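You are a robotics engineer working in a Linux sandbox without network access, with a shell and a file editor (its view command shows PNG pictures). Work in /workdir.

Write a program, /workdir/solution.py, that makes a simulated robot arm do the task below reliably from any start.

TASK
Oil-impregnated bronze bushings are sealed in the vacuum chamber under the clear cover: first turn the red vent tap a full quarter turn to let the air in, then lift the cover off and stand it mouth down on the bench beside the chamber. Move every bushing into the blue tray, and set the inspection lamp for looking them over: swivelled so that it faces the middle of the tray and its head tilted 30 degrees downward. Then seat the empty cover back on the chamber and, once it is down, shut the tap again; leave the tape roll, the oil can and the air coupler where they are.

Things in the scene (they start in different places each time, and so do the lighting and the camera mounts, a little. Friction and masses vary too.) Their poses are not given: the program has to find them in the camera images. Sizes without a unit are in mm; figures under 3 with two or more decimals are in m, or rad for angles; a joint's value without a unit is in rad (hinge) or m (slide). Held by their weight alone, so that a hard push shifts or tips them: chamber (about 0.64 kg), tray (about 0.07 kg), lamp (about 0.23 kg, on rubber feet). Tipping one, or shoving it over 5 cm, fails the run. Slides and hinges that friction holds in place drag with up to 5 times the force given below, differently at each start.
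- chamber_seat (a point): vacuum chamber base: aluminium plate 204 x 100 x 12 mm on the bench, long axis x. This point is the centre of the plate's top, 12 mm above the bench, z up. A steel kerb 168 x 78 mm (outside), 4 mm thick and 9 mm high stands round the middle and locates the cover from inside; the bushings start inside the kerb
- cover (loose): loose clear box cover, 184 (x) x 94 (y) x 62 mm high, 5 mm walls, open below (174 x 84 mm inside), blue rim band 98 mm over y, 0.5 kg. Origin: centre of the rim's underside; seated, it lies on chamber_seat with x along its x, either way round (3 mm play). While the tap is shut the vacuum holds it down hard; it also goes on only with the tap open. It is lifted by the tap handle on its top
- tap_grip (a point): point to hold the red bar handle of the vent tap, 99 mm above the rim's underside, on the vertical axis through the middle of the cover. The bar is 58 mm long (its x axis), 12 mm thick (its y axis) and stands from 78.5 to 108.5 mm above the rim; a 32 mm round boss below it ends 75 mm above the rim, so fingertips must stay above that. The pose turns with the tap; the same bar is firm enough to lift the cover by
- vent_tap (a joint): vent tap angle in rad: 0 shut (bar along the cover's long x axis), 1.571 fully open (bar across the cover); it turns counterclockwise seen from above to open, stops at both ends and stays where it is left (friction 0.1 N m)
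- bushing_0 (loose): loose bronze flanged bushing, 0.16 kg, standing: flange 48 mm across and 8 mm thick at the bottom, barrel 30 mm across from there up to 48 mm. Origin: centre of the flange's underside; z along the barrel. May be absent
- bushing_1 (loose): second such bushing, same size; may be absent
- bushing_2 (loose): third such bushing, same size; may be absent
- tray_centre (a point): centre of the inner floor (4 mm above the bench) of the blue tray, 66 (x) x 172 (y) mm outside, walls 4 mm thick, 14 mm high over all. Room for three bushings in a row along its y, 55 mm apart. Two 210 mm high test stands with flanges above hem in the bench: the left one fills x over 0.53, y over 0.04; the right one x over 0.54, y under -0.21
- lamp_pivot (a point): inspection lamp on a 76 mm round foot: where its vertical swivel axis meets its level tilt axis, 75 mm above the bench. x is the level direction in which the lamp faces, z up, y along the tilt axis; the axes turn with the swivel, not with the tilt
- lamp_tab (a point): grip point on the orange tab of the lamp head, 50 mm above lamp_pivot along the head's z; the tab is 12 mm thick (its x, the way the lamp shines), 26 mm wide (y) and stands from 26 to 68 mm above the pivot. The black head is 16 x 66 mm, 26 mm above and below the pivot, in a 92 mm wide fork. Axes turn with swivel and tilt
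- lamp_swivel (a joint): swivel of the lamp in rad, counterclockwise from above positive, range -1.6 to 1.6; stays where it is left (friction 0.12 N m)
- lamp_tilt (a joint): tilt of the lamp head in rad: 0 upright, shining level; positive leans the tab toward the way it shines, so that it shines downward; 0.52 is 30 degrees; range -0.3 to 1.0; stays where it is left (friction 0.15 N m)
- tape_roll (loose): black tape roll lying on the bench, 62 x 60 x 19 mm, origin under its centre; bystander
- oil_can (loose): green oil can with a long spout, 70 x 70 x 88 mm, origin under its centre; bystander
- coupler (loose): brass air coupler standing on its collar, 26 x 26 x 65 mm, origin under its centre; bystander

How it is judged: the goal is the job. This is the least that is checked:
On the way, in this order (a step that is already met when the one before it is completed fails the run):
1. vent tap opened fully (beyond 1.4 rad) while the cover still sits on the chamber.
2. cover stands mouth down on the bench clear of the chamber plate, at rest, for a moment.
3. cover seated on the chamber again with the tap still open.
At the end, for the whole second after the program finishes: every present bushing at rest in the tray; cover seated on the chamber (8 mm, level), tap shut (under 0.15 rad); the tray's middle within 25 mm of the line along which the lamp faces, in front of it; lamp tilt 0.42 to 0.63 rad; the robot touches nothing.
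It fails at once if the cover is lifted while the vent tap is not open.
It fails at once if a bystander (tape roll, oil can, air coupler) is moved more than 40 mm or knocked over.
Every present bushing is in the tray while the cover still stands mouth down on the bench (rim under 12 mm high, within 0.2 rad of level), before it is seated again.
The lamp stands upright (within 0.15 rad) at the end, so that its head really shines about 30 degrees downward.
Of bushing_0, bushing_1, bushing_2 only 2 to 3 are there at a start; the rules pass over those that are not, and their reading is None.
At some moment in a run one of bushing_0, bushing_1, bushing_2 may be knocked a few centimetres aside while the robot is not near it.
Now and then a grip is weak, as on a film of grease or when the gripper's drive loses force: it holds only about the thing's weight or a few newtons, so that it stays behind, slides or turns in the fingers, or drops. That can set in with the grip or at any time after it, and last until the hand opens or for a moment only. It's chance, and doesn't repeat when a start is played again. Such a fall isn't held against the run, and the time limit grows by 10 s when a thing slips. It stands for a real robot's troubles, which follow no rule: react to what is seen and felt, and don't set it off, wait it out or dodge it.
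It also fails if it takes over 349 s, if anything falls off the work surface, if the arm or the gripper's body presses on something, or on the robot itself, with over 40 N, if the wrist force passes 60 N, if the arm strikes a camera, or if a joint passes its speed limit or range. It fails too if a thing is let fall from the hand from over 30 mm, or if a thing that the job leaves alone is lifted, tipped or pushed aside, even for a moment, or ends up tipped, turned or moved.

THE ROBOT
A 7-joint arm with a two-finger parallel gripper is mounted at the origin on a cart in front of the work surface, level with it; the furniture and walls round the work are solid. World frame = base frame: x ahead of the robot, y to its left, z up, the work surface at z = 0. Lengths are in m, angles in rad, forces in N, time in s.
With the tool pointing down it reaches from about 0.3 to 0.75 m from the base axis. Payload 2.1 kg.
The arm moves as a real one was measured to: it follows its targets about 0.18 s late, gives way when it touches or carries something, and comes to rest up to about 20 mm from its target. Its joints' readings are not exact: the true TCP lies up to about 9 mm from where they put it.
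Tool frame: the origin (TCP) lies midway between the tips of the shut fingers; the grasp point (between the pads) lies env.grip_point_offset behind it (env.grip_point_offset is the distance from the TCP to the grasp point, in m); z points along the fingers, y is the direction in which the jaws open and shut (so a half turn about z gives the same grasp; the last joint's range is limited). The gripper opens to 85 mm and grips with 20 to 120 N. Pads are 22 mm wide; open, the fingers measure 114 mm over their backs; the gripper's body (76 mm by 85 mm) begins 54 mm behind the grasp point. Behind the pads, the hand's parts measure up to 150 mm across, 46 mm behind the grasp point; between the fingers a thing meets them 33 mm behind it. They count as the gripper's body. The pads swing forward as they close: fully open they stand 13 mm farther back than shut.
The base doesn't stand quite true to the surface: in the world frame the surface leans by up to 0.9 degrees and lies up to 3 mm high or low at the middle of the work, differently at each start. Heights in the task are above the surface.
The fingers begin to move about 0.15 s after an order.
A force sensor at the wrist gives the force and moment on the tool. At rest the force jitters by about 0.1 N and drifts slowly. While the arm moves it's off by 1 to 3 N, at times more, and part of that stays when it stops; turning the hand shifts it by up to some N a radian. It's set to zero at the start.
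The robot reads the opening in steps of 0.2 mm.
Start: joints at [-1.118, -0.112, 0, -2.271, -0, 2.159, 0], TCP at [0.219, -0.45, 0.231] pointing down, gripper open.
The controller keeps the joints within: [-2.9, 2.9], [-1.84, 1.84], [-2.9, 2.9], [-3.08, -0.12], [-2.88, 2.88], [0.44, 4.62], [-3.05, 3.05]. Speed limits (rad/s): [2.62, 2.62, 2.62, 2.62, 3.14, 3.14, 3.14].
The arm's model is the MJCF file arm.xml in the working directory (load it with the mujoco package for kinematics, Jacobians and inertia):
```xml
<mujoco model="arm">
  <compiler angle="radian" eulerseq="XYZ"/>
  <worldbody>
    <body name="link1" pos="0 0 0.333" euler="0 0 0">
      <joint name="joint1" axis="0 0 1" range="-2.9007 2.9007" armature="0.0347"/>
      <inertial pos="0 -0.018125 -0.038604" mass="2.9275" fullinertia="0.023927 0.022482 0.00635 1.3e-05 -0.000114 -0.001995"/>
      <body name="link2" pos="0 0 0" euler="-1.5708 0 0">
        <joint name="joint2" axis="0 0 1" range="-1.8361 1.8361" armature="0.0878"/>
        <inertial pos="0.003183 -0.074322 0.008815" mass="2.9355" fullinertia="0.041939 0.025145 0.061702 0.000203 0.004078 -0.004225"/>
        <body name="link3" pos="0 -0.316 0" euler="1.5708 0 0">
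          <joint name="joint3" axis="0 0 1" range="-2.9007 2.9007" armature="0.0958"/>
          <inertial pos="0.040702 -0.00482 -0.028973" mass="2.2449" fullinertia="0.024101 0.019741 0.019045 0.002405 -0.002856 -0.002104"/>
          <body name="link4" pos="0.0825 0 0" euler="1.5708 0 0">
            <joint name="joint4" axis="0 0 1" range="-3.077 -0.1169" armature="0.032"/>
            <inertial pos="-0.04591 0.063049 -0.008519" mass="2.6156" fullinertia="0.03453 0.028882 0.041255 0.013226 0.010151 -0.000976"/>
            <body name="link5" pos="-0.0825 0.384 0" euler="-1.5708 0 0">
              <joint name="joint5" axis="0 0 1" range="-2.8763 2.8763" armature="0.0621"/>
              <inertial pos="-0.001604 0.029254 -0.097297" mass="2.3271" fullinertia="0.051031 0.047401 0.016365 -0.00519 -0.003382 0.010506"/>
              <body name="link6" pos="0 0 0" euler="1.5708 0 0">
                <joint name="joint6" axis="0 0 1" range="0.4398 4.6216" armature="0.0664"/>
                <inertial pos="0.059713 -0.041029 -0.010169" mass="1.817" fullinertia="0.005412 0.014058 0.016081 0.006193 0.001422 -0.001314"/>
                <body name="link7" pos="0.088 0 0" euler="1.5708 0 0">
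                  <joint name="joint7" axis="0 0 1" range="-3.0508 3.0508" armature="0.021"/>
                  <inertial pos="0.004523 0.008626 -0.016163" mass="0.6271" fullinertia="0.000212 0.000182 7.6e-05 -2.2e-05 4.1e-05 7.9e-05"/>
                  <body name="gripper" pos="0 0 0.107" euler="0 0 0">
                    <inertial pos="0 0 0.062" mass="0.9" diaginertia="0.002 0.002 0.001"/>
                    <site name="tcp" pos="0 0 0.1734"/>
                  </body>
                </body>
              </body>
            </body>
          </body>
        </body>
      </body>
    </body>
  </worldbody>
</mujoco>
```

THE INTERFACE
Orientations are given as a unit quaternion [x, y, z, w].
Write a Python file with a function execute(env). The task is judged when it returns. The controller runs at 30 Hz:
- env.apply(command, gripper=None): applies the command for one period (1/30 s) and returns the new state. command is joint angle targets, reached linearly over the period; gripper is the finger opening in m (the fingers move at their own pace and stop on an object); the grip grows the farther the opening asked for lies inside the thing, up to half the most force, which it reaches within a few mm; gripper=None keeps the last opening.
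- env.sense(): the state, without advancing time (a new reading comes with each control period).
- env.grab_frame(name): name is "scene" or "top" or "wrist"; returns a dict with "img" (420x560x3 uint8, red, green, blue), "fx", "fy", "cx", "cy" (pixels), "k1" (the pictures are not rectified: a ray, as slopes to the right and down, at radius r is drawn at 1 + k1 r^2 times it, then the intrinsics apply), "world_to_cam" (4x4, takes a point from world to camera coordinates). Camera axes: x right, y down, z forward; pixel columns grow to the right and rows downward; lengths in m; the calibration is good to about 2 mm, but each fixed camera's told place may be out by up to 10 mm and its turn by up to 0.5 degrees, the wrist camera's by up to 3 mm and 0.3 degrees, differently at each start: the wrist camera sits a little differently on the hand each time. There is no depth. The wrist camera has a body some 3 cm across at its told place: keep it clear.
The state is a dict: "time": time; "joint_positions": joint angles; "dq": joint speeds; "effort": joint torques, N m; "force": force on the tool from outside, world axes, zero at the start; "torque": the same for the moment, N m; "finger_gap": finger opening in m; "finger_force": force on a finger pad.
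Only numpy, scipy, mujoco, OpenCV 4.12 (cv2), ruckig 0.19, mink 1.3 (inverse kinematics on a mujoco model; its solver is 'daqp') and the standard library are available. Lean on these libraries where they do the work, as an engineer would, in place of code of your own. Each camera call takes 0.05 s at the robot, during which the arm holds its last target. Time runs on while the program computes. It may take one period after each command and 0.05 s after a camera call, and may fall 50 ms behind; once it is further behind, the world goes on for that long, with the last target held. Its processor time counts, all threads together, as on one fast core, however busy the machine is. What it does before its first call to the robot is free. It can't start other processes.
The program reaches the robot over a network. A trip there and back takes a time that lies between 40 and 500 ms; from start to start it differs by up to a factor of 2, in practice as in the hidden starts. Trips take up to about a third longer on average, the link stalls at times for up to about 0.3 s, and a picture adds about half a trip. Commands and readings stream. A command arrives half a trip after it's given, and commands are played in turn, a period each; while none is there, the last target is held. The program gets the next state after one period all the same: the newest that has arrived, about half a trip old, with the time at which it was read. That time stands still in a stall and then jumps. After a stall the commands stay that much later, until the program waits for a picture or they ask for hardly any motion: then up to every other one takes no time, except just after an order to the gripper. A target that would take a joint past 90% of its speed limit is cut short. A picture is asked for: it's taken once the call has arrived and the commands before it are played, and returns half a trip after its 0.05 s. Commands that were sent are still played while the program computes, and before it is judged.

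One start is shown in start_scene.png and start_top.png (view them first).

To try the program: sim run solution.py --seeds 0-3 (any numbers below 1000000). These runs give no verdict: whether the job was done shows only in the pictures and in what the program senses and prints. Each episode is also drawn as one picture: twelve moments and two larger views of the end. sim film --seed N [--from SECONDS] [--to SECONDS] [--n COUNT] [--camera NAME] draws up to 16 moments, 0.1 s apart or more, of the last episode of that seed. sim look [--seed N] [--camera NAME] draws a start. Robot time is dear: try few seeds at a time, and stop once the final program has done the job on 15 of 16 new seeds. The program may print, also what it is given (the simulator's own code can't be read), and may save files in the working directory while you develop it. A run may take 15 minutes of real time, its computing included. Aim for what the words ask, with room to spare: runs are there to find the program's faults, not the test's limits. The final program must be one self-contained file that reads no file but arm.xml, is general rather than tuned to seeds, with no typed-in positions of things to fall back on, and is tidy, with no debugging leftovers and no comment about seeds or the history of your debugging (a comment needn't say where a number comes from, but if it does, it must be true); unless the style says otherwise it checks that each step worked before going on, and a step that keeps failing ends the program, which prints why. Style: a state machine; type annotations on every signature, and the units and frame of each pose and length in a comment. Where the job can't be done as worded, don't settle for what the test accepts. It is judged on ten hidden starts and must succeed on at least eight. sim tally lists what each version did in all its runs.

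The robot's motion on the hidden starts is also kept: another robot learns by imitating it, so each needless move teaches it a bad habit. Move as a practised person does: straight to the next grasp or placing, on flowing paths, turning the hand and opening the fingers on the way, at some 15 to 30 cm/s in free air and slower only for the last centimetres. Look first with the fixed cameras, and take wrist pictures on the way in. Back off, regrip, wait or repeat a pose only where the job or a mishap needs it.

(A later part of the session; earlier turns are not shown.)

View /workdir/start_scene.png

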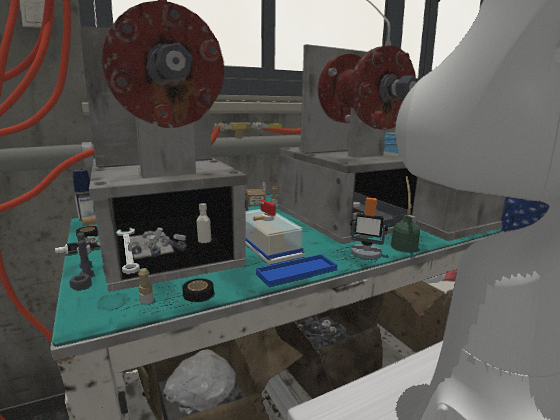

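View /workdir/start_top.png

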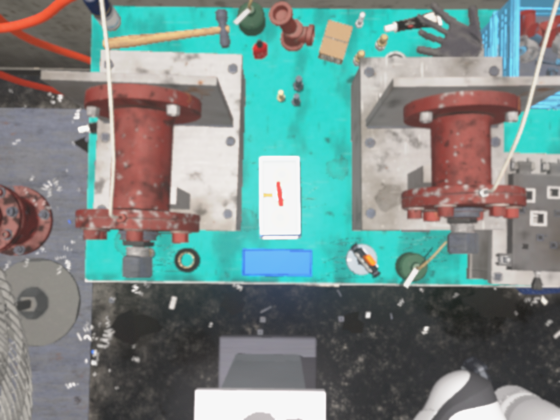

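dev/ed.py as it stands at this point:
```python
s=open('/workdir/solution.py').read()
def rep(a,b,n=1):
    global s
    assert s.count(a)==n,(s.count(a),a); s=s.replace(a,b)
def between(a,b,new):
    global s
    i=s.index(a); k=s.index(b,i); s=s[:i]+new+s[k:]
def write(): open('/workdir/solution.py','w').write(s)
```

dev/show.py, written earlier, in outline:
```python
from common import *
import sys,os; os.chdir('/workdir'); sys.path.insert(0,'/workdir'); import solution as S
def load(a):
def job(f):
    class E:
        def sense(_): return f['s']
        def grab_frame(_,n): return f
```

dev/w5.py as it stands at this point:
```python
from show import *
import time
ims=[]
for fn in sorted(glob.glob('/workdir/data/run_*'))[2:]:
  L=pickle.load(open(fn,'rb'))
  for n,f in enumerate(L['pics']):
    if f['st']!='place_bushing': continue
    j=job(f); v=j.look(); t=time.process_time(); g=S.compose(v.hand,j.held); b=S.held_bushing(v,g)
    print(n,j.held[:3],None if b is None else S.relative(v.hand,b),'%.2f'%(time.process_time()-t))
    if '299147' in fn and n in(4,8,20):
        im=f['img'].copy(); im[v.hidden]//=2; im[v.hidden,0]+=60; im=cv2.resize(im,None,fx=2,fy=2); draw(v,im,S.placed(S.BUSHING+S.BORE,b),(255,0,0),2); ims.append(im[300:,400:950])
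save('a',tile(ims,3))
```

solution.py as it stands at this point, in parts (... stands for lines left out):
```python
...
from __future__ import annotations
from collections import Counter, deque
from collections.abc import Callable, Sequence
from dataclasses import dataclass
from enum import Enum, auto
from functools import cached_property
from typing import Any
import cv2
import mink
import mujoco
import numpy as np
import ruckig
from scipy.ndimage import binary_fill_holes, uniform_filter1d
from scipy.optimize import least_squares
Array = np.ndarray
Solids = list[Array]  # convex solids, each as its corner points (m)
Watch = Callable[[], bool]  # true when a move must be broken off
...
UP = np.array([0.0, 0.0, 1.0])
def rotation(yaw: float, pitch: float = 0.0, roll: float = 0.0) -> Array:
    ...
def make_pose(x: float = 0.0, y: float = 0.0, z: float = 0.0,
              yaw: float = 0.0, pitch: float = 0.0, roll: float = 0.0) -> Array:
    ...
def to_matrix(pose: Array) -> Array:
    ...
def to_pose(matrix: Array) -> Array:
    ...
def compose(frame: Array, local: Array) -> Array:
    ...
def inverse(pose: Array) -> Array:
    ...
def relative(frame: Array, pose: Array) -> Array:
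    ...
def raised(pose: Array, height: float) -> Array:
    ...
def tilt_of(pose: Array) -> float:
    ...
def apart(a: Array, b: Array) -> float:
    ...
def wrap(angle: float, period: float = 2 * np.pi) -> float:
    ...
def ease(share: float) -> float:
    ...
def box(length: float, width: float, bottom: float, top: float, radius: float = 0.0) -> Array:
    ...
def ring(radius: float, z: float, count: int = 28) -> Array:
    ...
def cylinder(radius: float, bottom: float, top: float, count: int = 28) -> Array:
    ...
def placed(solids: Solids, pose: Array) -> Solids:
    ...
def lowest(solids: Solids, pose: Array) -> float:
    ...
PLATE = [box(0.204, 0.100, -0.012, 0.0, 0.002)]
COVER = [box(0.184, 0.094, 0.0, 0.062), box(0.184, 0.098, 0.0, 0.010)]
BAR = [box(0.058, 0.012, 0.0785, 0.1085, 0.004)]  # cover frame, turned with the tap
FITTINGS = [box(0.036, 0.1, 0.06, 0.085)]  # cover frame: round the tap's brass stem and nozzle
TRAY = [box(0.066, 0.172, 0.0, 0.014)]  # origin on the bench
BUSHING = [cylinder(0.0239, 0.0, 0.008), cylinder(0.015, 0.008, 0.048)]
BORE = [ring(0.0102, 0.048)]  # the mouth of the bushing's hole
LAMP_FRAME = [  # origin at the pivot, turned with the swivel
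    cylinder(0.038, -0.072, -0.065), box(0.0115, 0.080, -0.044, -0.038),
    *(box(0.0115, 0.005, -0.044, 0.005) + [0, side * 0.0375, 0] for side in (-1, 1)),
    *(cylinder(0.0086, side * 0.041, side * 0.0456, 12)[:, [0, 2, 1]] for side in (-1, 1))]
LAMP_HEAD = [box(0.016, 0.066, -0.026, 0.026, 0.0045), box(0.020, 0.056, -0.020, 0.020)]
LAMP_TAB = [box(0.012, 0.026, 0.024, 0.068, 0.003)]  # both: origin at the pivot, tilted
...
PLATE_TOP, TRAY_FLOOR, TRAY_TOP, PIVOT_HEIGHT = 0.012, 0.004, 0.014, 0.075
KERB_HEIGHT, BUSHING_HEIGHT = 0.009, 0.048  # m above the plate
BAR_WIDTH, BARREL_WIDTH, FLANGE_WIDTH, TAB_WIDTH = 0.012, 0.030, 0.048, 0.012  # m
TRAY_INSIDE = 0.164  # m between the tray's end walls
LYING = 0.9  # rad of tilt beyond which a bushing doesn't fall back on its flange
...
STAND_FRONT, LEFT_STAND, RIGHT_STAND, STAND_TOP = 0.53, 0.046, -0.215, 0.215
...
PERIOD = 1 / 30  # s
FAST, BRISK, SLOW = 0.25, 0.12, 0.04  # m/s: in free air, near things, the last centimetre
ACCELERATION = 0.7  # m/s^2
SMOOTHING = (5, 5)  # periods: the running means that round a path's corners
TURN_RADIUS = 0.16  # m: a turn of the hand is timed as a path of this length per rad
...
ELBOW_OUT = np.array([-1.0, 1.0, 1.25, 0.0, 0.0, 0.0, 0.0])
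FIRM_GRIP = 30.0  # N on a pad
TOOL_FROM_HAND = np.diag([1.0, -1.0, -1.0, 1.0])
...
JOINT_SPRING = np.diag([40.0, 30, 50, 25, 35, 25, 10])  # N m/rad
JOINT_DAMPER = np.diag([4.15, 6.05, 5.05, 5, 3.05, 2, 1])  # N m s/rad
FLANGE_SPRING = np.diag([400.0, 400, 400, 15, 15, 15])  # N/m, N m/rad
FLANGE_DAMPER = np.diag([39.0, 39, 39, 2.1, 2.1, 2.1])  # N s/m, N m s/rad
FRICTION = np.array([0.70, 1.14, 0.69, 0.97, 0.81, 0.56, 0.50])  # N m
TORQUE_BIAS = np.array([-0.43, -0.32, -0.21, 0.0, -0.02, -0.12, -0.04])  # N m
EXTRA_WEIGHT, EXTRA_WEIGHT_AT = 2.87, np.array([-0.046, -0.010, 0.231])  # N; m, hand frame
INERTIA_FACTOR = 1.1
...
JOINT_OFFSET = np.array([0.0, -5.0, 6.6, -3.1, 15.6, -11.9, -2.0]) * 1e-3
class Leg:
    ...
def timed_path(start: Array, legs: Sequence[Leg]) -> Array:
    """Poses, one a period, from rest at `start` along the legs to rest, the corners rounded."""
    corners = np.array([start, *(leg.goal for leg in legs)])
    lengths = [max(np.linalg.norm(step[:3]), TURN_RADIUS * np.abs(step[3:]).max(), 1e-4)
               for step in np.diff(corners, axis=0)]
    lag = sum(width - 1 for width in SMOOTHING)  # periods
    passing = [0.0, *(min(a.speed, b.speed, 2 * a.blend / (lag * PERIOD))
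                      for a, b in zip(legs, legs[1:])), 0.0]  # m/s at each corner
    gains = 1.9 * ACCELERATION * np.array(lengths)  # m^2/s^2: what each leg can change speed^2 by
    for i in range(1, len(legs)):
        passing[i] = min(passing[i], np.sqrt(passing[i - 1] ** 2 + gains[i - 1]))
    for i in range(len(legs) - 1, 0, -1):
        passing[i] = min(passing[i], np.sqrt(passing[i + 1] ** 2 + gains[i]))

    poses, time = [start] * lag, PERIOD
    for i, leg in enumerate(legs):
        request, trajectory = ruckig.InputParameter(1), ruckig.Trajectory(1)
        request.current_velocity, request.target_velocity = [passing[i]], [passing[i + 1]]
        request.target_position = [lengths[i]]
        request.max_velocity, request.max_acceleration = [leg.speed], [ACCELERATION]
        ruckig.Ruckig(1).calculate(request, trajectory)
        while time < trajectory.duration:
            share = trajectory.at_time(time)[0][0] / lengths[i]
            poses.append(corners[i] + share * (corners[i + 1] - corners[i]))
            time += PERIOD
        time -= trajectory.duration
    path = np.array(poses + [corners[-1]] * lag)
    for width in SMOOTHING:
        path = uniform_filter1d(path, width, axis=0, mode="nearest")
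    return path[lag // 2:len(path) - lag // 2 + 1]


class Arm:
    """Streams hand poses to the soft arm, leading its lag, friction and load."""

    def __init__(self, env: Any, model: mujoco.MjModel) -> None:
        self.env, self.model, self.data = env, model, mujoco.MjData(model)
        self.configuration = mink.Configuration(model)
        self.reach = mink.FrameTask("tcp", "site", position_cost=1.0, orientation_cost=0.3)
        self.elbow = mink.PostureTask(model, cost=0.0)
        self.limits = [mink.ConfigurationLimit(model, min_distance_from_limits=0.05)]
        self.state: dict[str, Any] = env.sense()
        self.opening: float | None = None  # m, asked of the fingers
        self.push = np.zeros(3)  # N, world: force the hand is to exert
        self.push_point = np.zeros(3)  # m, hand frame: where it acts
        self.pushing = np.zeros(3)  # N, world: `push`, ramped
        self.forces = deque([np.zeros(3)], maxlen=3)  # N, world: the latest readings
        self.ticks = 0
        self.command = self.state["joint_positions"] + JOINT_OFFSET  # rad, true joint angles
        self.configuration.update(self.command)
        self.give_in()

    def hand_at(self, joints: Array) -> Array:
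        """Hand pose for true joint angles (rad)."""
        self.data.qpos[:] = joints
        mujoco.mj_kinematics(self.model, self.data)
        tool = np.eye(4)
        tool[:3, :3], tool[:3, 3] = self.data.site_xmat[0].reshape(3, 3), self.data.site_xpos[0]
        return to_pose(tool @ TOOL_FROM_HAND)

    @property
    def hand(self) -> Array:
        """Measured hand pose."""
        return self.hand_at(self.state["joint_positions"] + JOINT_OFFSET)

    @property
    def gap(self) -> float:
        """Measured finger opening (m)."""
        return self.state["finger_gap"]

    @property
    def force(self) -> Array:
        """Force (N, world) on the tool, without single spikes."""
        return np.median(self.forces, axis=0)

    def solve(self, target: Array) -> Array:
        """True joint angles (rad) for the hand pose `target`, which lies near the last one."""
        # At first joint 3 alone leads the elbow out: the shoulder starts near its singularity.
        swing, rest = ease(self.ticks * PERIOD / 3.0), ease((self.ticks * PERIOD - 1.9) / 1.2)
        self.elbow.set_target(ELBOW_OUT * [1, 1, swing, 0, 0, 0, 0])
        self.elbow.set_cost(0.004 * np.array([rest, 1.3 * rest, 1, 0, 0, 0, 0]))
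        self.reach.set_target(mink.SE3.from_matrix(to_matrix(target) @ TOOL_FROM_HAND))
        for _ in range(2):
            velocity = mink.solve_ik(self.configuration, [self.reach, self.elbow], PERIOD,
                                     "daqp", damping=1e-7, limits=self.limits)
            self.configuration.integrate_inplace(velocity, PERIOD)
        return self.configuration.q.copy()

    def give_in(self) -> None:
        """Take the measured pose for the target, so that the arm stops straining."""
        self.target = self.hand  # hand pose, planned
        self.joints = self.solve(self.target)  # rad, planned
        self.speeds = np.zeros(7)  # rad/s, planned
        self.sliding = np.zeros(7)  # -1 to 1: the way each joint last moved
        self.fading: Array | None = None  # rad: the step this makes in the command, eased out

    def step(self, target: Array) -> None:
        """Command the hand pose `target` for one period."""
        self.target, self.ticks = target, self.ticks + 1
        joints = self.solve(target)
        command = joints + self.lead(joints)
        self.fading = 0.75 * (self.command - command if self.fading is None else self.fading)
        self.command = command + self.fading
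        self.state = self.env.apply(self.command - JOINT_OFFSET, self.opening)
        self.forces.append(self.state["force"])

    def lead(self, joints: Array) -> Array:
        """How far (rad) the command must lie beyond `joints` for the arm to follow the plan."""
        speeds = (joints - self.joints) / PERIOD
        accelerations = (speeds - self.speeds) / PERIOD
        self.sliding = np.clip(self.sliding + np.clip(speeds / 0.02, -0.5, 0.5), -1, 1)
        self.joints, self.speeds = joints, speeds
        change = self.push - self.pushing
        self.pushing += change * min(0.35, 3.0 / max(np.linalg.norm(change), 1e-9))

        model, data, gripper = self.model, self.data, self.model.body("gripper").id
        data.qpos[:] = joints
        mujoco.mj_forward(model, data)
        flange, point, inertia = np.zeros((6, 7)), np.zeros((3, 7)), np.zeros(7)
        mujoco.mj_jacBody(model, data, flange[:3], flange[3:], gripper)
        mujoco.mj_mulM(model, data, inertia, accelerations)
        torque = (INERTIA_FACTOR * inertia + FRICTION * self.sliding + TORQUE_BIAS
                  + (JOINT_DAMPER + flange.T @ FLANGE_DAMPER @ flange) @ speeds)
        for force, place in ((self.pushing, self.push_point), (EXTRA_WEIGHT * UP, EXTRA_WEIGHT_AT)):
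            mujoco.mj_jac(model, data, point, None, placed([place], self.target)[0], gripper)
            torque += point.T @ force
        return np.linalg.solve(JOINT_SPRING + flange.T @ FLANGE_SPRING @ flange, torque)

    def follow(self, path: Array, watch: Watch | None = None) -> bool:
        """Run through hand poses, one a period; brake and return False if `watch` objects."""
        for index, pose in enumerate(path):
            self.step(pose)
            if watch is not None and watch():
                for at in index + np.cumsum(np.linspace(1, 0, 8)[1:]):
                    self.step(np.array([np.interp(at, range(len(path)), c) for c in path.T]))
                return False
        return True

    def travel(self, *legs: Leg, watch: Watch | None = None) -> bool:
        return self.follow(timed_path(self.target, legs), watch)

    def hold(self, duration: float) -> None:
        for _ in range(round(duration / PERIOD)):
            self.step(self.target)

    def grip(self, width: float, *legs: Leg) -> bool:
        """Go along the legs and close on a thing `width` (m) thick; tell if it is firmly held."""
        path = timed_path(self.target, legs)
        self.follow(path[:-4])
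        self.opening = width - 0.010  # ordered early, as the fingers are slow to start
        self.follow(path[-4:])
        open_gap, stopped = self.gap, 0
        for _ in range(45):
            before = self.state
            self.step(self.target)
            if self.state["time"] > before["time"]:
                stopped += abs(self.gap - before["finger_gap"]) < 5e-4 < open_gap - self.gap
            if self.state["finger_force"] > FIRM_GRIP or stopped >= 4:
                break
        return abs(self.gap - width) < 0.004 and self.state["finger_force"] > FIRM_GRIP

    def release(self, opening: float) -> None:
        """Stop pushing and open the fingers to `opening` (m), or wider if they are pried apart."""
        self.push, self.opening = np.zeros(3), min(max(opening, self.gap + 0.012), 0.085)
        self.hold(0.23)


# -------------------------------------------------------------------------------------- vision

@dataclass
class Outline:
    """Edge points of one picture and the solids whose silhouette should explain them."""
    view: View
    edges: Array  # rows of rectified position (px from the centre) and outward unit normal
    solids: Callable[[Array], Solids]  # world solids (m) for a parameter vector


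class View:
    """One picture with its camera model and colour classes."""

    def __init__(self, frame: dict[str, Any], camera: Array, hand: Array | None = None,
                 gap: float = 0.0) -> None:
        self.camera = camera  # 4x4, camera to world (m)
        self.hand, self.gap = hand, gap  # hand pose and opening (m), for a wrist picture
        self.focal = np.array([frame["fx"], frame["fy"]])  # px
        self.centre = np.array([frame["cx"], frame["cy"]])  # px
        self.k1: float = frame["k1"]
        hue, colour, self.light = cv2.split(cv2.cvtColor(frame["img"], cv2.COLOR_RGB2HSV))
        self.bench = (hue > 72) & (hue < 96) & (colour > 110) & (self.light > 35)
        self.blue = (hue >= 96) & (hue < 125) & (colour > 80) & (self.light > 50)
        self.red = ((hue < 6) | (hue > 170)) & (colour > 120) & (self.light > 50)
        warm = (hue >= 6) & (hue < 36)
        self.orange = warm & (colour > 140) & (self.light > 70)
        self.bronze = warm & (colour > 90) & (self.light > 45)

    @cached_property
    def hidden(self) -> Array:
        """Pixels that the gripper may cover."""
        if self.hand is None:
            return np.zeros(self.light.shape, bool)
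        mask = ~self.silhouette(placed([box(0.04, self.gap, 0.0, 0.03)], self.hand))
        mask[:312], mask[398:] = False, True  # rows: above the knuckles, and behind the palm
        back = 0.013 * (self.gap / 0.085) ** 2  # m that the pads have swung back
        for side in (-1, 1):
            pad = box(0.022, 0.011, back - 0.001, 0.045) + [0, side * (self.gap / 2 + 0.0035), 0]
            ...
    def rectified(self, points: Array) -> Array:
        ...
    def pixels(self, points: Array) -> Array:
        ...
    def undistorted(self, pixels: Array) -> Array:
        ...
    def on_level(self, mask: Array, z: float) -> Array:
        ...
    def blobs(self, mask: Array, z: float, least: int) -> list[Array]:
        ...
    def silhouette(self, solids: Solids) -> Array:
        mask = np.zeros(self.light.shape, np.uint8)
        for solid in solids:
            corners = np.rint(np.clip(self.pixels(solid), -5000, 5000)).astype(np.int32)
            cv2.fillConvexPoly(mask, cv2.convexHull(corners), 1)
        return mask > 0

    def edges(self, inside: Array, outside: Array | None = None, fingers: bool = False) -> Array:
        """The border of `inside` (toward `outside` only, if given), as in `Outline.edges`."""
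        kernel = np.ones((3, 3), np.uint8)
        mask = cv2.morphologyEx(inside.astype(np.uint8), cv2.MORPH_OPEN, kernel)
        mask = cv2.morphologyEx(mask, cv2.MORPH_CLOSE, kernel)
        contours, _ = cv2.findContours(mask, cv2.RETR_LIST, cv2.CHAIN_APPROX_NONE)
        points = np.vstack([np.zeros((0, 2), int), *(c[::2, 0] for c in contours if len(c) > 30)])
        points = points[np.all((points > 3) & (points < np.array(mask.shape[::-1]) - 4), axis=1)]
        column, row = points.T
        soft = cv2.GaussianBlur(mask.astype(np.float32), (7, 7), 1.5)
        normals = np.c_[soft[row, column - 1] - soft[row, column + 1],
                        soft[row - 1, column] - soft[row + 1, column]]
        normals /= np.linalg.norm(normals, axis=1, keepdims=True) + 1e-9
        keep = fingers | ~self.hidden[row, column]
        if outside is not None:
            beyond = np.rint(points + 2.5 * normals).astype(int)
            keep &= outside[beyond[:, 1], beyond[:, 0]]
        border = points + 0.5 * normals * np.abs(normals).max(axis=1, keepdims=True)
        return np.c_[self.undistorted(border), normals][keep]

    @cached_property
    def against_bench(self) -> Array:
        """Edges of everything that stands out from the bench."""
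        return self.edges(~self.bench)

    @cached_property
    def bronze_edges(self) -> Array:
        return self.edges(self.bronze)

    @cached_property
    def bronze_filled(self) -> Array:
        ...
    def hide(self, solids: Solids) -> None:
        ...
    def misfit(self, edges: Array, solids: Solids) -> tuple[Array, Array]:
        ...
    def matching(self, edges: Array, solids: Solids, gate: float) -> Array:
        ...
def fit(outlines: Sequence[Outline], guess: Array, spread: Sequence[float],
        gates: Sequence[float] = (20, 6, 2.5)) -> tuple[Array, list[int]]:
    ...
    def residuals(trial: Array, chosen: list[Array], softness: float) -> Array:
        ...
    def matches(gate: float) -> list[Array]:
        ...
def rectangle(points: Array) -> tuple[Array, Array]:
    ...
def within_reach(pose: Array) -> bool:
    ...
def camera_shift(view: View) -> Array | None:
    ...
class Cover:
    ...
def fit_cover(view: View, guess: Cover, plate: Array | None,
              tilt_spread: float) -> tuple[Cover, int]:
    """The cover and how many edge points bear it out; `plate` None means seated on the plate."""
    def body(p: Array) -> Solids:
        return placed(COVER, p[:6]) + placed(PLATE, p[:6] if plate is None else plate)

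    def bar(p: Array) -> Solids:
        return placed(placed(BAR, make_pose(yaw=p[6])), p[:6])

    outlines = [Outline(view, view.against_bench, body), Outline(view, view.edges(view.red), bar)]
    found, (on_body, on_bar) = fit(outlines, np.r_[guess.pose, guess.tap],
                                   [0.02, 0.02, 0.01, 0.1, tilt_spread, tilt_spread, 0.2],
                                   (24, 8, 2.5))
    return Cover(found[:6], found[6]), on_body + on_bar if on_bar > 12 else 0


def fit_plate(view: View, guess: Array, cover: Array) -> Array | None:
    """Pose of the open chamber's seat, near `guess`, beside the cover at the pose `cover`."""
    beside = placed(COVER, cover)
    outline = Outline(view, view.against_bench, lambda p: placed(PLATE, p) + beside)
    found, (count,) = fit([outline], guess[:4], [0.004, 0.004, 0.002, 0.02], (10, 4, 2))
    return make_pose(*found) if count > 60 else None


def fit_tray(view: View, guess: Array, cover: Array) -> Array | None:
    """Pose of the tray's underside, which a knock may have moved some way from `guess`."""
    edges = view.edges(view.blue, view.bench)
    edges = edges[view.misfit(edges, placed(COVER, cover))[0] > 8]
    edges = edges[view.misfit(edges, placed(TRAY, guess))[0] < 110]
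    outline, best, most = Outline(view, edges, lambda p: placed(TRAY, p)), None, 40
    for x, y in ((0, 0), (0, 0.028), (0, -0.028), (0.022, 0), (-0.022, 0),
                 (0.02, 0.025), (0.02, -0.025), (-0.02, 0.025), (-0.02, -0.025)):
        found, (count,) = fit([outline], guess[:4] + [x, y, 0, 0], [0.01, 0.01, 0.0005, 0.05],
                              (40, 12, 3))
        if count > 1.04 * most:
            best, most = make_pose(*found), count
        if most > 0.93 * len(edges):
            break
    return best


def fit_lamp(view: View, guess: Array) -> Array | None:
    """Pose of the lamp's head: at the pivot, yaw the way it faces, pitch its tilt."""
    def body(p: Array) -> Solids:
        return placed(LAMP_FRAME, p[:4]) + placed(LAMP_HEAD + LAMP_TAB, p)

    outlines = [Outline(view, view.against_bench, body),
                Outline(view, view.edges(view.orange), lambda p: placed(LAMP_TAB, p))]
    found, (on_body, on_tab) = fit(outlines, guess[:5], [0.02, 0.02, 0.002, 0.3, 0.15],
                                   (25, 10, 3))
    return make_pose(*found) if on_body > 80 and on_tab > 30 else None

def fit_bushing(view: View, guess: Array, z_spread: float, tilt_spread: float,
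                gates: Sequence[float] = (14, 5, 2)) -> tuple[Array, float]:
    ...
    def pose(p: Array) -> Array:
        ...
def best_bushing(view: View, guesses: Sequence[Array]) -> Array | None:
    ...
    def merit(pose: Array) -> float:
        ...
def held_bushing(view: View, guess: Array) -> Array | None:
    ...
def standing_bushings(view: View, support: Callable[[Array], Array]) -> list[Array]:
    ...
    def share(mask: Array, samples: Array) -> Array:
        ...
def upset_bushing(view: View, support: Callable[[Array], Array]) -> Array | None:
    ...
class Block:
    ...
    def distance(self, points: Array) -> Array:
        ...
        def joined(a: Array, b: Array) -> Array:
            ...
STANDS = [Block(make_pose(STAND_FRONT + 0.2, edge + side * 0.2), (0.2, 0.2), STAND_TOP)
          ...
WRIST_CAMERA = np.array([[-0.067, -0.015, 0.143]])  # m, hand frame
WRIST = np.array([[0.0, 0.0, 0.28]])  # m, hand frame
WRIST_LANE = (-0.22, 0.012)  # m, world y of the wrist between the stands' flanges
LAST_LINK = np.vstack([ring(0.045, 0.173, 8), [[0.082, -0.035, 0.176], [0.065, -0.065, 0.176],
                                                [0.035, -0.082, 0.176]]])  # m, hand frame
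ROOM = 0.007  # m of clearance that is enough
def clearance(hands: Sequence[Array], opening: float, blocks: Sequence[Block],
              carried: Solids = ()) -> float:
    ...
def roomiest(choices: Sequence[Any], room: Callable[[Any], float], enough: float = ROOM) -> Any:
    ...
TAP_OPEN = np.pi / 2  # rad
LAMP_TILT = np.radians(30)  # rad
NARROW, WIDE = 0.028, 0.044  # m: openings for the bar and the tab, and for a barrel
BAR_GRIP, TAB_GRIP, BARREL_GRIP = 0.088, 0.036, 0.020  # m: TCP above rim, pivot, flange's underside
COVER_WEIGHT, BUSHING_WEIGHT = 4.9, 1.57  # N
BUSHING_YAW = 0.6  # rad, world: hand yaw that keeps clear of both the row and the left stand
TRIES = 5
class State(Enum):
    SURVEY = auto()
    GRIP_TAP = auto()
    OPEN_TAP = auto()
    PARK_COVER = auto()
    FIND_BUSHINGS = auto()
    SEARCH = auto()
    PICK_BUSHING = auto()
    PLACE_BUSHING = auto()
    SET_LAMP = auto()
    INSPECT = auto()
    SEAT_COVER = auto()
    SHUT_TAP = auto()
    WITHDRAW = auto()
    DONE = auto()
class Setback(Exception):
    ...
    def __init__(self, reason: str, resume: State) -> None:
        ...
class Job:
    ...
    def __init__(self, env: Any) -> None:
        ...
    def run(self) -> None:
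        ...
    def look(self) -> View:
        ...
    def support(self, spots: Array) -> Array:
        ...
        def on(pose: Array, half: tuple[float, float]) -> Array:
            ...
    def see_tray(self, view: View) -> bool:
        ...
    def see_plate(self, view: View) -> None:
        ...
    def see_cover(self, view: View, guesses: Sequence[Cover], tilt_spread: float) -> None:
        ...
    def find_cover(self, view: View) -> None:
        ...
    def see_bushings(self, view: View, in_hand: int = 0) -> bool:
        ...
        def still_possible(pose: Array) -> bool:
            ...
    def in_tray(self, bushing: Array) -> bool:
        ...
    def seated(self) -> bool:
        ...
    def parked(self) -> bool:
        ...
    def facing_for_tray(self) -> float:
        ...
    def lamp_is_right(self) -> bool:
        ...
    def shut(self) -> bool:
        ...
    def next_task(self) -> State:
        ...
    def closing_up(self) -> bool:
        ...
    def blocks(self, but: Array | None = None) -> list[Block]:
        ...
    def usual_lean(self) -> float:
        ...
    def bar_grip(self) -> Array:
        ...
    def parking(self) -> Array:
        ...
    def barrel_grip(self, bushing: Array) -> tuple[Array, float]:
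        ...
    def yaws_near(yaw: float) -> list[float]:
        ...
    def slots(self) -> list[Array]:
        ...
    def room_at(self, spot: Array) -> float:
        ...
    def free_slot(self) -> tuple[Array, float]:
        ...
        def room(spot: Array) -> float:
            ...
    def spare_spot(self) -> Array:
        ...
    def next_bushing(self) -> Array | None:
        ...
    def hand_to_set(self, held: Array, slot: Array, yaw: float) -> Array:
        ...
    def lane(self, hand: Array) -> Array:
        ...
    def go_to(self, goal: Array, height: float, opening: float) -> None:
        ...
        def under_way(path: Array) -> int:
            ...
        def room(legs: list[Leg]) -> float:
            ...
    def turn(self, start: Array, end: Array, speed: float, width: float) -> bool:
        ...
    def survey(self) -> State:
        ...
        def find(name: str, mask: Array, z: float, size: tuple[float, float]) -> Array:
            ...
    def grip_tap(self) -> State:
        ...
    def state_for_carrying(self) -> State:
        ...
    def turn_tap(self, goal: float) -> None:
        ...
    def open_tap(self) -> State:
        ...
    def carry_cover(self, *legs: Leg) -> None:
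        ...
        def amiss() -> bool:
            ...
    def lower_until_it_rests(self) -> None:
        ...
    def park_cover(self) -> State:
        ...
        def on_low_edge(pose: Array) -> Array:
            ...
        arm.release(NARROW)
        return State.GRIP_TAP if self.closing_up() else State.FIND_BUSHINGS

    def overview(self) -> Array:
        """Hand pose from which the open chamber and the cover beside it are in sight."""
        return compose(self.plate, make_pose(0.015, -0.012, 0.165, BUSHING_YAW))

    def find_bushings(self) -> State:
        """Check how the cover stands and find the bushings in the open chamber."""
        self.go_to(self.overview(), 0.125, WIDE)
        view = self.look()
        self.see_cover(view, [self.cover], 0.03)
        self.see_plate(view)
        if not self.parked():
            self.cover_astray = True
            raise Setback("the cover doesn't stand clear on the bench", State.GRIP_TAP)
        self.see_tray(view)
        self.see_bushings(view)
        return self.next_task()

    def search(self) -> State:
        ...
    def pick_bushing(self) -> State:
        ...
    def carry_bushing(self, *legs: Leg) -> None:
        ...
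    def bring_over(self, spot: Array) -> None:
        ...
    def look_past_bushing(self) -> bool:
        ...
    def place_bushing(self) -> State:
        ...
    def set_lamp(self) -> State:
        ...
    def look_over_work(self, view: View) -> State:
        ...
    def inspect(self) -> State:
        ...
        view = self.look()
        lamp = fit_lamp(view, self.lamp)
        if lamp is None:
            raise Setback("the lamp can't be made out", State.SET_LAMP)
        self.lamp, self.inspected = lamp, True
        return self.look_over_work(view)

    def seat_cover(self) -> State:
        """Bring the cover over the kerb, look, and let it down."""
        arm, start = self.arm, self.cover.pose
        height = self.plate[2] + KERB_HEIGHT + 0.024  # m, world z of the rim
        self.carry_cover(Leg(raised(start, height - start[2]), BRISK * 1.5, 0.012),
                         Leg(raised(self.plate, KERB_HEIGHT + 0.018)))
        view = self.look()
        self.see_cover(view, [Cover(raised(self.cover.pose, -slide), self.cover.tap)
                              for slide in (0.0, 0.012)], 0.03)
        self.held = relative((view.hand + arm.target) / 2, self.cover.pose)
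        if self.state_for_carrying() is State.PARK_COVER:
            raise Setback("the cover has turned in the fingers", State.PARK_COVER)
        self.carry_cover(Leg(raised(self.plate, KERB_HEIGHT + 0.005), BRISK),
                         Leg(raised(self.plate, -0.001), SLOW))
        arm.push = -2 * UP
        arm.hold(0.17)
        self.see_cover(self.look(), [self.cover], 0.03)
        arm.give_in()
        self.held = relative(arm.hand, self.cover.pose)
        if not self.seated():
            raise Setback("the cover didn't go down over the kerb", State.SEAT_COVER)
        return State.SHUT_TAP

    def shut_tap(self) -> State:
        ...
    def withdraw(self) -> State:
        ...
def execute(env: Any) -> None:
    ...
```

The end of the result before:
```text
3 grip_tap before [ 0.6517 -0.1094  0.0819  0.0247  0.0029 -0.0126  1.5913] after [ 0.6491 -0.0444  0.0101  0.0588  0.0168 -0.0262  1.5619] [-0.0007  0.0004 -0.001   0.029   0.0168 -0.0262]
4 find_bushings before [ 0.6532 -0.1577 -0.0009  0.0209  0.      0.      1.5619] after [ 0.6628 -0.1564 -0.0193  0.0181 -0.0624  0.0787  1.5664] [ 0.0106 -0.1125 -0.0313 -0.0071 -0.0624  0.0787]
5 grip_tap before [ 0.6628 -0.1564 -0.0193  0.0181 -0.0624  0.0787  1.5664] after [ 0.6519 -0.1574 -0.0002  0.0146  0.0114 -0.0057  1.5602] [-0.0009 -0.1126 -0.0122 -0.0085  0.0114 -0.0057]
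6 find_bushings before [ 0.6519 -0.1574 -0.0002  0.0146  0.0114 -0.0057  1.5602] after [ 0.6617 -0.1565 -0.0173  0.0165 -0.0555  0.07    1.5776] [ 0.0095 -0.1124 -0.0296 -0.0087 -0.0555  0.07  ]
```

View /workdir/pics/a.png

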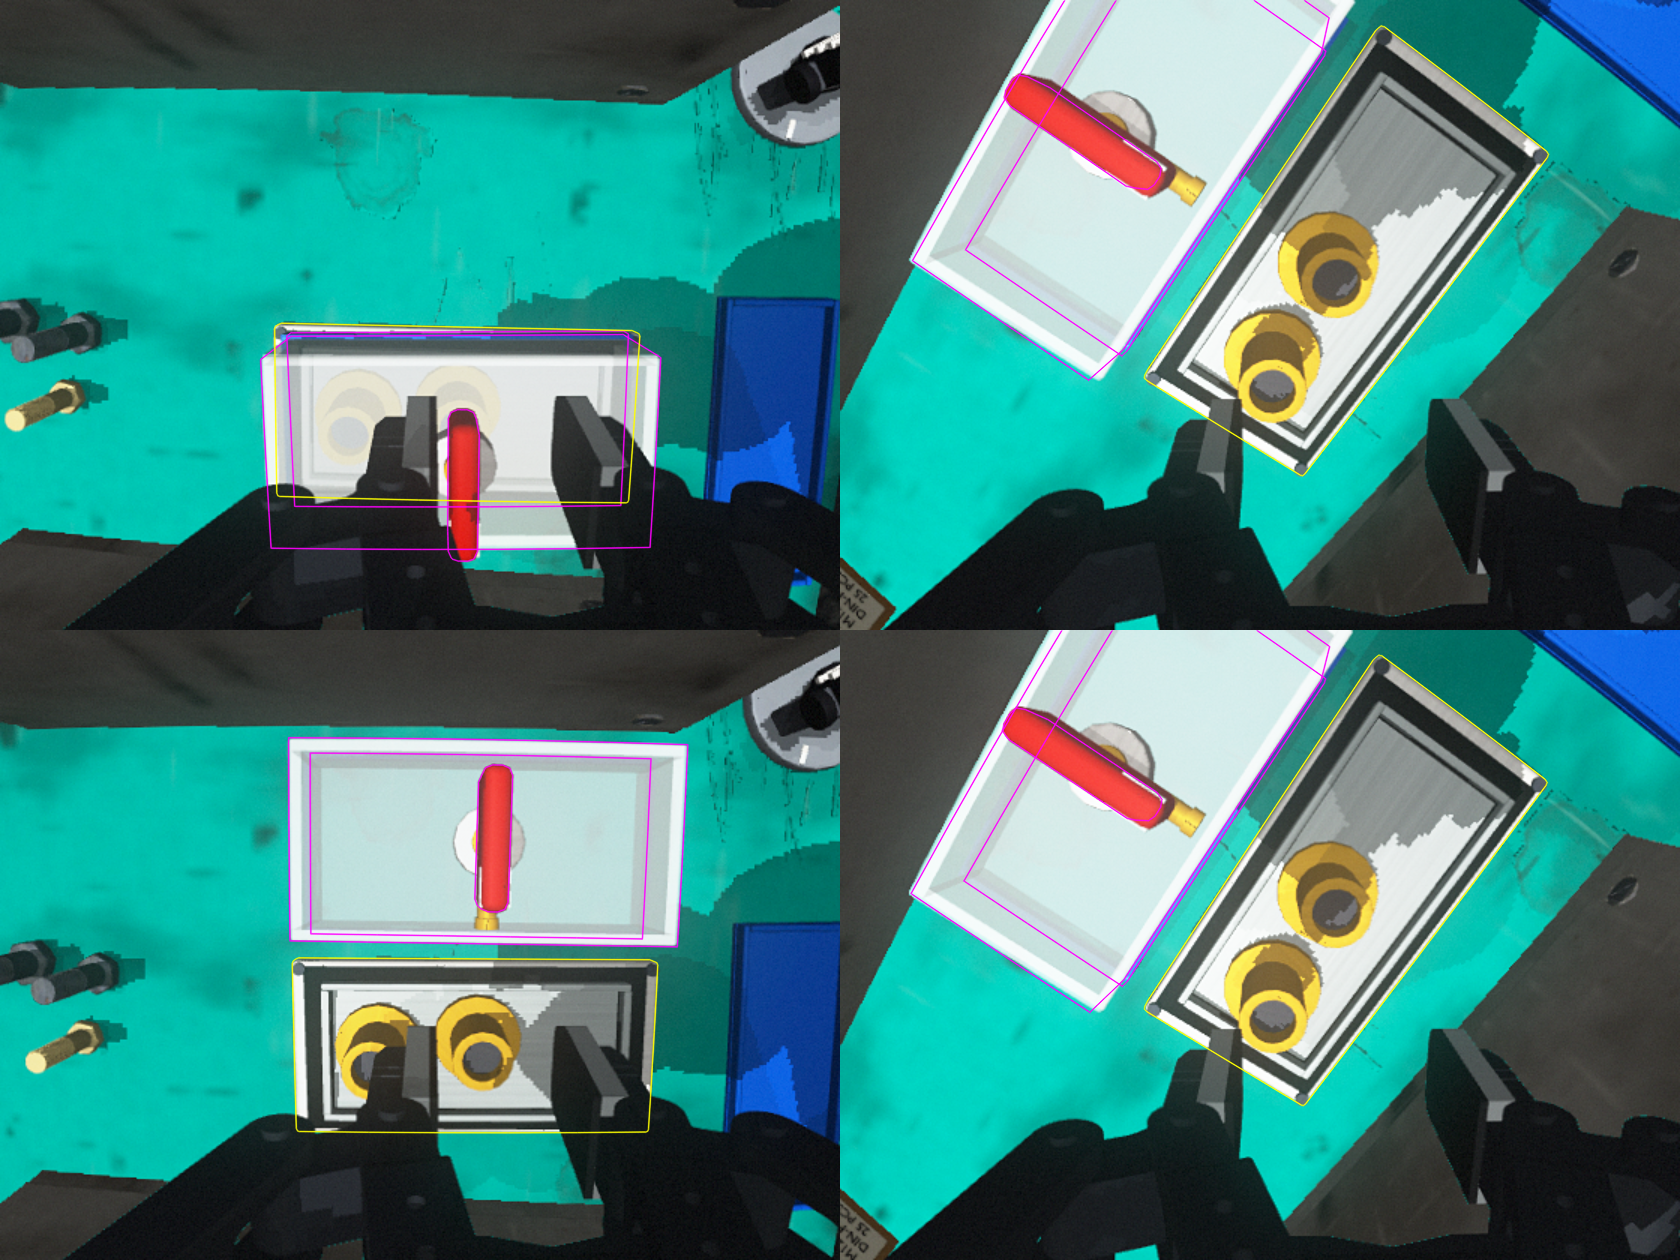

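```bash
cd /workdir/dev; cat > edit7.py <<'E'
from ed import *
rep('''    def edges(self, inside: Array, outside: Array | None = None, fingers: bool = False) -> Array:
        """The border of `inside` (toward `outside` only, if given), as in `Outline.edges`."""
''','''    def edges(self, inside: Array, between: tuple[Array, Array] | None = None,
              fingers: bool = False) -> Array:
        """The border of `inside`, as in `Outline.edges`, also along the fingers if so asked.

        With `between`, only where it has the first mask on its inner side and the second outside.
        """
''')
rep('''        if outside is not None:
            beyond = np.rint(points + 2.5 * normals).astype(int)
            keep &= outside[beyond[:, 1], beyond[:, 0]]
''','''        for side, step in zip(between or (), (-2.5, 2.5)):
            beside = np.rint(points + step * normals).astype(int)
            keep &= side[beside[:, 1], beside[:, 0]]
''')
rep('''    @cached_property
    def against_bench(self) -> Array:
        """Edges of everything that stands out from the bench."""
        return self.edges(~self.bench)
''','''    @cached_property
    def pale_edges(self) -> Array:
        """Edges of what stands out from the bench, but for dark things such as the stands."""
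        return self.edges(~self.bench, ((self.light > 100) | self.blue, self.bench))
''')
rep("Outline(view, view.against_bench, body), Outline(view, view.edges(view.red)","Outline(view, view.pale_edges, body), Outline(view, view.edges(view.red)")
rep("Outline(view, view.against_bench, lambda","Outline(view, view.pale_edges, lambda")
rep("Outline(view, view.against_bench, body)","Outline(view, view.edges(~view.bench), body)")
rep("view.edges(view.blue, view.bench)","view.edges(view.blue, (view.blue, view.bench))")
write()
E
cat > w7.py <<'E'
from show import *
import collections; R=collections.defaultdict(list)
for fn in sorted(glob.glob('/workdir/data/run_*'))[2:]:
    L=pickle.load(open(fn,'rb')); seen=collections.Counter()
    for n,f in enumerate(L['pics']):
        if f['st'] not in('grip_tap','open_tap','find_bushings','seat_cover','shut_tap','withdraw'): continue
        seen[f['st']]+=1
        if seen[f['st']]>2: continue
        j=job(f); v=j.look(); j.cover_moved=n>2
        g=j.cover
        if f['st'] in('open_tap','shut_tap'): g.tap=v.hand[3]-g.pose[3]
        if f['st']=='find_bushings' and seen[f['st']]>1: continue
        c,cnt=S.fit_cover(v,g,j.plate if n>2 else None,{'grip_tap':.008,'withdraw':.008,'open_tap':.02,'shut_tap':.02}.get(f['st'],.03))
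        R[f['st']+str(seen[f['st']])].append(np.r_[S.relative(j.plate,c.pose)*1e3,c.tap*1e3,cnt])
np.set_printoptions(precision=1)
for k,r in R.items(): print(k); print(np.array(r))
E
python w7.py > /tmp/o1; python edit7.py; python w7.py >/tmp/o2; paste /tmp/o1 /tmp/o2 | expand -t 80
```

```text
grip_tap1                                                                       grip_tap1
[[ -6.3  -0.5  -1.4   0.2   1.2   8.8  72.2 449. ]                              [[ -6.3  -0.5  -1.4   0.2   1.2   8.8  72.2 449. ]
 [  2.3   7.7  -1.1   0.5 -13.3  -1.6 147.5 421. ]                               [  2.3   7.7  -1.1   0.5 -13.3  -1.6 147.5 421. ]
 [  6.2 -13.3  -0.9   1.9  15.1  -2.9  50.2 393. ]                               [  6.2 -13.3  -1.    1.6  15.3  -3.5  46.7 391. ]
 [  8.7  -1.    2.   12.3   8.8  -5.2 142.  433. ]                               [  8.7  -1.    2.   12.3   8.8  -5.2 142.  433. ]
 [ -0.4   2.9   1.5   2.5  -5.6   8.7  26.1 446. ]                               [ -0.4   2.9   1.5   2.5  -5.6   8.7  26.1 446. ]
 [  3.7   3.   -1.1  -0.6   3.5  10.3  45.1 424. ]                               [  3.7   3.   -1.1  -0.6   3.5  10.3  45.1 424. ]
 [ -0.8   5.5   2.9   0.9   9.4  -2.1  16.3 451. ]                               [ -0.8   5.5   2.9   0.9   9.4  -2.1  16.3 451. ]
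 [  0.8   5.5  -0.8   6.9   4.8  -0.6  59.3 428. ]                               [  0.8   5.5  -0.8   6.9   4.8  -0.6  59.3 428. ]
 [ -0.6   4.3   3.1  -0.2   9.4  -2.   16.  452. ]                               [ -0.6   4.3   3.1  -0.2   9.4  -2.   16.  452. ]
 [-10.2  -3.5  -0.4  -0.   15.7  -4.7 120.8 406. ]]                              [-10.2  -3.5  -0.4  -0.   15.7  -4.7 120.8 406. ]]
open_tap1                                                                       open_tap1
[[   0.    -0.3    0.5    2.2    1.6   -2.8 1589.   325. ]                      [[   0.    -0.3    0.5    2.2    1.3   -2.9 1589.1  320. ]
 [   0.4   -0.1    1.6    8.5   -6.1    3.4 1586.6  319. ]                       [   0.4   -0.1    1.7    8.7   -6.     3.5 1586.3  316. ]
 [   0.3   -0.     0.1    0.2    7.1  -14.4 1591.7  380. ]                       [   0.3   -0.     0.1    0.4    7.2  -14.4 1591.6  373. ]
 [  -0.2   -1.5    1.     2.9  -21.3  -22.2 1687.5  371. ]                       [  -0.2   -1.5    1.     3.   -21.3  -22.1 1687.5  370. ]
 [  -0.6   -1.3    0.1    2.9  -23.2   -4.4 1641.9  391. ]                       [  -0.6   -1.3    0.1    3.6  -23.4   -4.7 1641.8  362. ]
 [  -0.1   -1.9    0.9    3.3  -31.7  -14.9 1696.2  388. ]                       [  -0.1   -1.9    0.9    2.8  -31.9  -14.9 1696.5  382. ]
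 [  -1.7    1.     0.1    2.8    3.9  -10.9 1594.8  374. ]                       [  -1.7    1.     0.1    3.1    3.7  -11.  1594.9  368. ]
 [  -0.2   -1.     1.2   -1.1    9.8  -18.9 1588.5  345. ]                       [  -0.2   -1.     1.1   -1.3    8.7  -19.1 1588.9  339. ]
 [  -0.1   -0.1   -0.1    3.8    3.9   -8.1 1593.4  374. ]                       [  -0.1   -0.1   -0.1    4.1    3.9   -8.1 1593.   367. ]
 [   0.1   -0.9   -0.5    3.8    6.8  -29.5 1591.3  346. ]]                      [   0.1   -0.9   -0.5    3.8    7.   -29.6 1591.1  344. ]]
find_bushings1                                                                  find_bushings1
[[   0.8 -110.7  -15.1   33.3   -5.8   21.  1577.1  552. ]                      [[   0.6 -110.7  -14.8   32.4   -4.4   19.7 1578.2  480. ]
 [   1.2 -111.9  -14.4   10.8  -22.6   11.9 1577.   553. ]                       [   1.  -112.   -14.1   11.5  -21.1   10.4 1576.8  454. ]
 [  -0.2 -112.2  -12.2   13.7    7.6    7.9 1575.9  716. ]                       [  -0.2 -112.1  -12.2   13.3    7.7    7.9 1576.3  634. ]
 [   0.7 -110.2  -12.6   34.3    2.4    6.8 1577.3  455. ]                       [   0.7 -110.2  -12.6   34.3    2.4    6.8 1577.3  448. ]
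 [   3.  -109.6  -14.4   27.8  -14.1   24.5 1576.7  470. ]                       [   3.  -109.6  -14.4   27.5  -14.2   24.3 1577.   465. ]
 [   0.6 -109.4  -14.1   21.4   -5.2   23.1 1579.7  457. ]                       [   0.6 -109.5  -14.2   21.6   -5.6   23.2 1579.3  455. ]
 [   1.1 -112.1  -12.8   27.5    5.    11.6 1577.1  589. ]                       [   1.2 -112.1  -12.7   27.4    4.4   11.3 1577.2  524. ]
 [  -0.7 -110.7  -13.7   15.8    1.1    9.5 1576.2  674. ]                       [  -0.7 -110.6  -13.6   15.9    1.3    9.6 1576.   614. ]
 [   0.  -112.1  -13.4   24.5    4.1   12.5 1577.7  615. ]                       [  -0.  -112.1  -13.3   25.9    4.2   12.  1576.2  548. ]
 [   9.7 -112.   -30.4  -11.7  -62.4   78.7 1566.4  497. ]]                      [   9.7 -112.   -30.1  -12.3  -63.3   78.  1568.8  448. ]]
grip_tap2                                                                       grip_tap2
[[   0.3 -112.1  -14.3   32.    -0.1   13.  1565.2  762. ]                      [[   0.3 -112.2  -14.4   32.     0.3   12.7 1565.3  702. ]
 [   1.5 -111.5  -13.8   15.5  -17.6    9.9 1566.4  765. ]                       [   1.5 -111.5  -13.8   15.6  -17.8   10.2 1566.2  730. ]
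 [  -0.1 -112.3  -13.3   15.6   10.7   -0.7 1572.4  780. ]                       [  -0.2 -112.3  -13.3   15.8   11.6   -0.4 1572.1  738. ]
 [  -1.  -112.1  -13.2   34.7   11.     2.6 1564.3  767. ]                       [  -1.  -112.1  -13.2   34.7   11.     2.6 1564.3  728. ]
 [   0.1 -112.4  -15.    27.    -4.4   15.4 1569.7  591. ]                       [   0.1 -112.4  -15.1   26.8   -5.    15.6 1569.8  512. ]
 [  -0.9 -112.5  -14.7   20.3    0.5   15.2 1569.   684. ]                       [  -0.9 -112.4  -14.6   20.5    0.6   15.6 1567.7  661. ]
 [  -0.  -111.9  -13.9   31.9    9.3    8.  1565.2  785. ]                       [   0.  -111.9  -13.9   32.1    8.9    8.  1564.9  736. ]
 [  -1.3 -112.2  -13.2   16.5    7.9    0.3 1573.8  713. ]                       [  -1.3 -112.2  -13.2   16.6    7.9    0.2 1573.5  673. ]
 [   0.2 -112.1  -13.5   29.9    7.9    8.2 1571.7  777. ]                       [   0.2 -112.1  -13.6   29.6    7.9    8.5 1572.2  731. ]
 [   3.5  -52.9   71.9   -4.8    3.1  -12.8 1593.8   20. ]]                      [   3.5  -52.9   71.9   -4.8    3.1  -12.8 1593.8   20. ]]
seat_cover1                                                                     seat_cover1
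[[  -0.8    1.7   28.3   -3.6   10.     0.5 1570.3  326. ]                      [[  -0.8    1.7   28.4   -3.3   10.2    1.1 1569.9  323. ]
 [   0.2    0.2   26.2   -3.3   -6.3   -6.4 1577.1  326. ]                       [   0.2    0.2   26.2   -3.3   -6.3   -6.4 1577.1  324. ]
 [  -1.     1.6   28.8    1.4   14.1    0.  1571.8  356. ]                       [  -1.     1.6   28.8    1.2   13.9   -0.1 1571.9  351. ]
 [  -0.8    1.1   26.8   -0.3   -4.3   -9.7 1576.   425. ]                       [  -0.8    1.1   26.8   -0.3   -4.3   -9.7 1576.   421. ]
 [  -1.3    1.9   26.6    1.9   -1.5    2.1 1577.2  428. ]                       [  -1.3    1.9   26.6    1.3   -1.6    1.8 1577.6  417. ]
 [  -0.9    1.9   27.2   -2.4  -30.5   -1.2 1681.9  368. ]                       [  -0.8    1.9   27.2   -2.3  -30.7   -1.1 1681.7  359. ]
 [  -1.4    1.4   29.1   -1.1   14.8   -2.7 1569.6  354. ]                       [  -1.4    1.4   29.1   -1.1   14.9   -2.9 1569.5  349. ]
 [   0.2    1.3   27.    -1.    -0.6   -4.5 1579.8  367. ]                       [   0.1    1.3   27.    -0.7   -0.1   -4.  1579.6  360. ]
 [  -0.8    1.3   28.     1.5    7.5   -5.5 1574.3  347. ]]                      [  -0.8    1.3   28.     1.7    7.2   -5.4 1574.   343. ]]
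seat_cover2                                                                     seat_cover2
[[  -0.4   -0.1    1.1    0.9   13.8    7.9 1566.   346. ]                      [[  -0.4   -0.1    1.1    0.9   13.8    7.9 1566.   344. ]
 [   1.3   -0.1    1.6    0.5   -1.     0.9 1572.4  336. ]                       [   1.3   -0.1    1.6    0.2   -0.7    0.7 1572.7  333. ]
 [  -0.2   -0.9   -0.7    2.4    1.7   -2.4 1573.8  443. ]                       [  -0.2   -0.7   -0.6    2.5    1.7   -0.9 1573.4  442. ]
 [  -0.1   -0.7   -0.7    0.8  -16.6   -2.4 1660.3  428. ]                       [  -0.1   -0.7   -0.7    0.8  -16.6   -2.4 1660.3  428. ]
 [   1.2    0.2   -0.4    0.8  -18.9   11.  1622.9  430. ]                       [   1.2    0.2   -0.4    0.8  -18.9   11.  1622.9  383. ]
 [   0.4    0.2   -0.3    0.6  -29.3   12.8 1686.4  433. ]                       [   0.4    0.2   -0.3    0.3  -29.2   12.4 1686.8  430. ]
 [  -0.6   -0.8   -1.2    1.1    4.5   -3.9 1576.6  391. ]                       [  -0.6   -0.8   -1.2    1.1    4.5   -3.9 1576.6  389. ]
 [  -0.6   -0.9   -0.9    0.9    5.8   -8.9 1576.3  372. ]                       [  -0.6   -0.8   -0.9    1.2    5.9   -7.5 1575.9  365. ]
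 [  -0.2   -0.7   -0.7    2.1    4.5   -3.7 1575.4  437. ]]                      [  -0.2   -0.7   -0.7    2.1    4.5   -3.7 1575.4  435. ]]
shut_tap1                                                                       shut_tap1
[[  0.1   0.2  -1.6 -19.2   9.    7.7  -4.  444. ]                              [[  0.1   0.2  -1.6 -19.2   9.    7.7  -4.  444. ]
 [  0.9   0.1  -0.8 -13.6  -9.   -4.8   1.4 446. ]                               [  0.9   0.1  -0.8 -13.6  -9.   -4.8   1.4 446. ]
 [ -1.9  -1.1  -1.6 -13.6  21.9  -5.9   0.5 420. ]                               [ -1.9  -1.1  -1.6 -13.   22.3  -5.8   0.3 412. ]
 [ -0.   -1.3  -1.5 -12.1  14.4 -38.6  69.5 431. ]                               [ -0.   -1.3  -1.5 -12.1  14.4 -38.6  69.5 431. ]
 [  2.3   1.2  -1.2  -1.7  -0.9   7.6   5.6 455. ]                               [  2.3   1.2  -1.2  -1.7  -0.9   7.6   5.6 455. ]
 [  1.1  -0.4  -0.4   3.7   0.5 -33.4 106.5 436. ]                               [  1.1  -0.4  -0.4   3.7   0.5 -33.4 106.5 435. ]
 [ -1.6  -0.7  -1.8 -21.3  18.4  -8.3   3.1 452. ]                               [ -1.6  -0.7  -1.8 -21.3  18.4  -8.3   3.1 452. ]
 [ -1.2  -0.7  -1.5 -13.1  14.8  -7.3   4.6 460. ]                               [ -1.2  -0.7  -1.5 -13.1  14.8  -7.3   4.6 460. ]
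 [ -1.3  -0.8  -1.5 -20.4  16.8  -7.1   3.1 444. ]]                              [ -1.3  -0.8  -1.5 -20.4  16.8  -7.1   3.1 444. ]]
withdraw1                                                                       withdraw1
[[  0.5   0.9  -0.9 -22.4   3.1  13.1  -5.7 445. ]                              [[  0.5   0.9  -0.9 -22.4   3.1  13.1  -5.7 445. ]
 [  1.5   0.1  -0.3 -14.6 -14.1  -0.9  -1.7 443. ]                               [  1.5   0.1  -0.3 -14.6 -14.1  -0.9  -1.7 443. ]
 [ -1.6  -0.4  -0.9 -17.5  16.1   4.2   2.9 438. ]                               [ -1.6  -0.4  -0.9 -17.6  16.1   4.2   3.1 435. ]
 [  0.5   0.3  -1.6 -19.5   8.9  -3.6  -6.8 435. ]                               [  0.5   0.3  -1.6 -19.5   8.9  -3.6  -6.8 435. ]
 [  2.8   2.   -1.1  -4.3  -4.8  15.2  -0.1 383. ]                               [  2.8   2.   -1.1  -4.3  -4.8  15.2  -0.1 383. ]
 [  0.8   2.3  -0.9  -1.4   3.2  16.6  -0.5 441. ]                               [  0.8   2.3  -0.9  -1.4   3.2  16.6  -0.5 441. ]
 [ -1.   -0.3  -1.3 -24.2  11.1   0.    0.6 455. ]                               [ -1.   -0.3  -1.3 -24.2  11.1   0.    0.6 455. ]
 [ -0.7   0.1  -0.9 -17.9   7.1   1.3   2.1 452. ]                               [ -0.7   0.1  -0.9 -17.9   7.1   1.3   2.1 452. ]
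 [ -0.   -0.4  -2.1 -25.5  12.9   0.6   1.1 291. ]]                              [ -0.2  -0.6  -1.7 -26.1  12.9  -0.7   1.4 279. ]]
```

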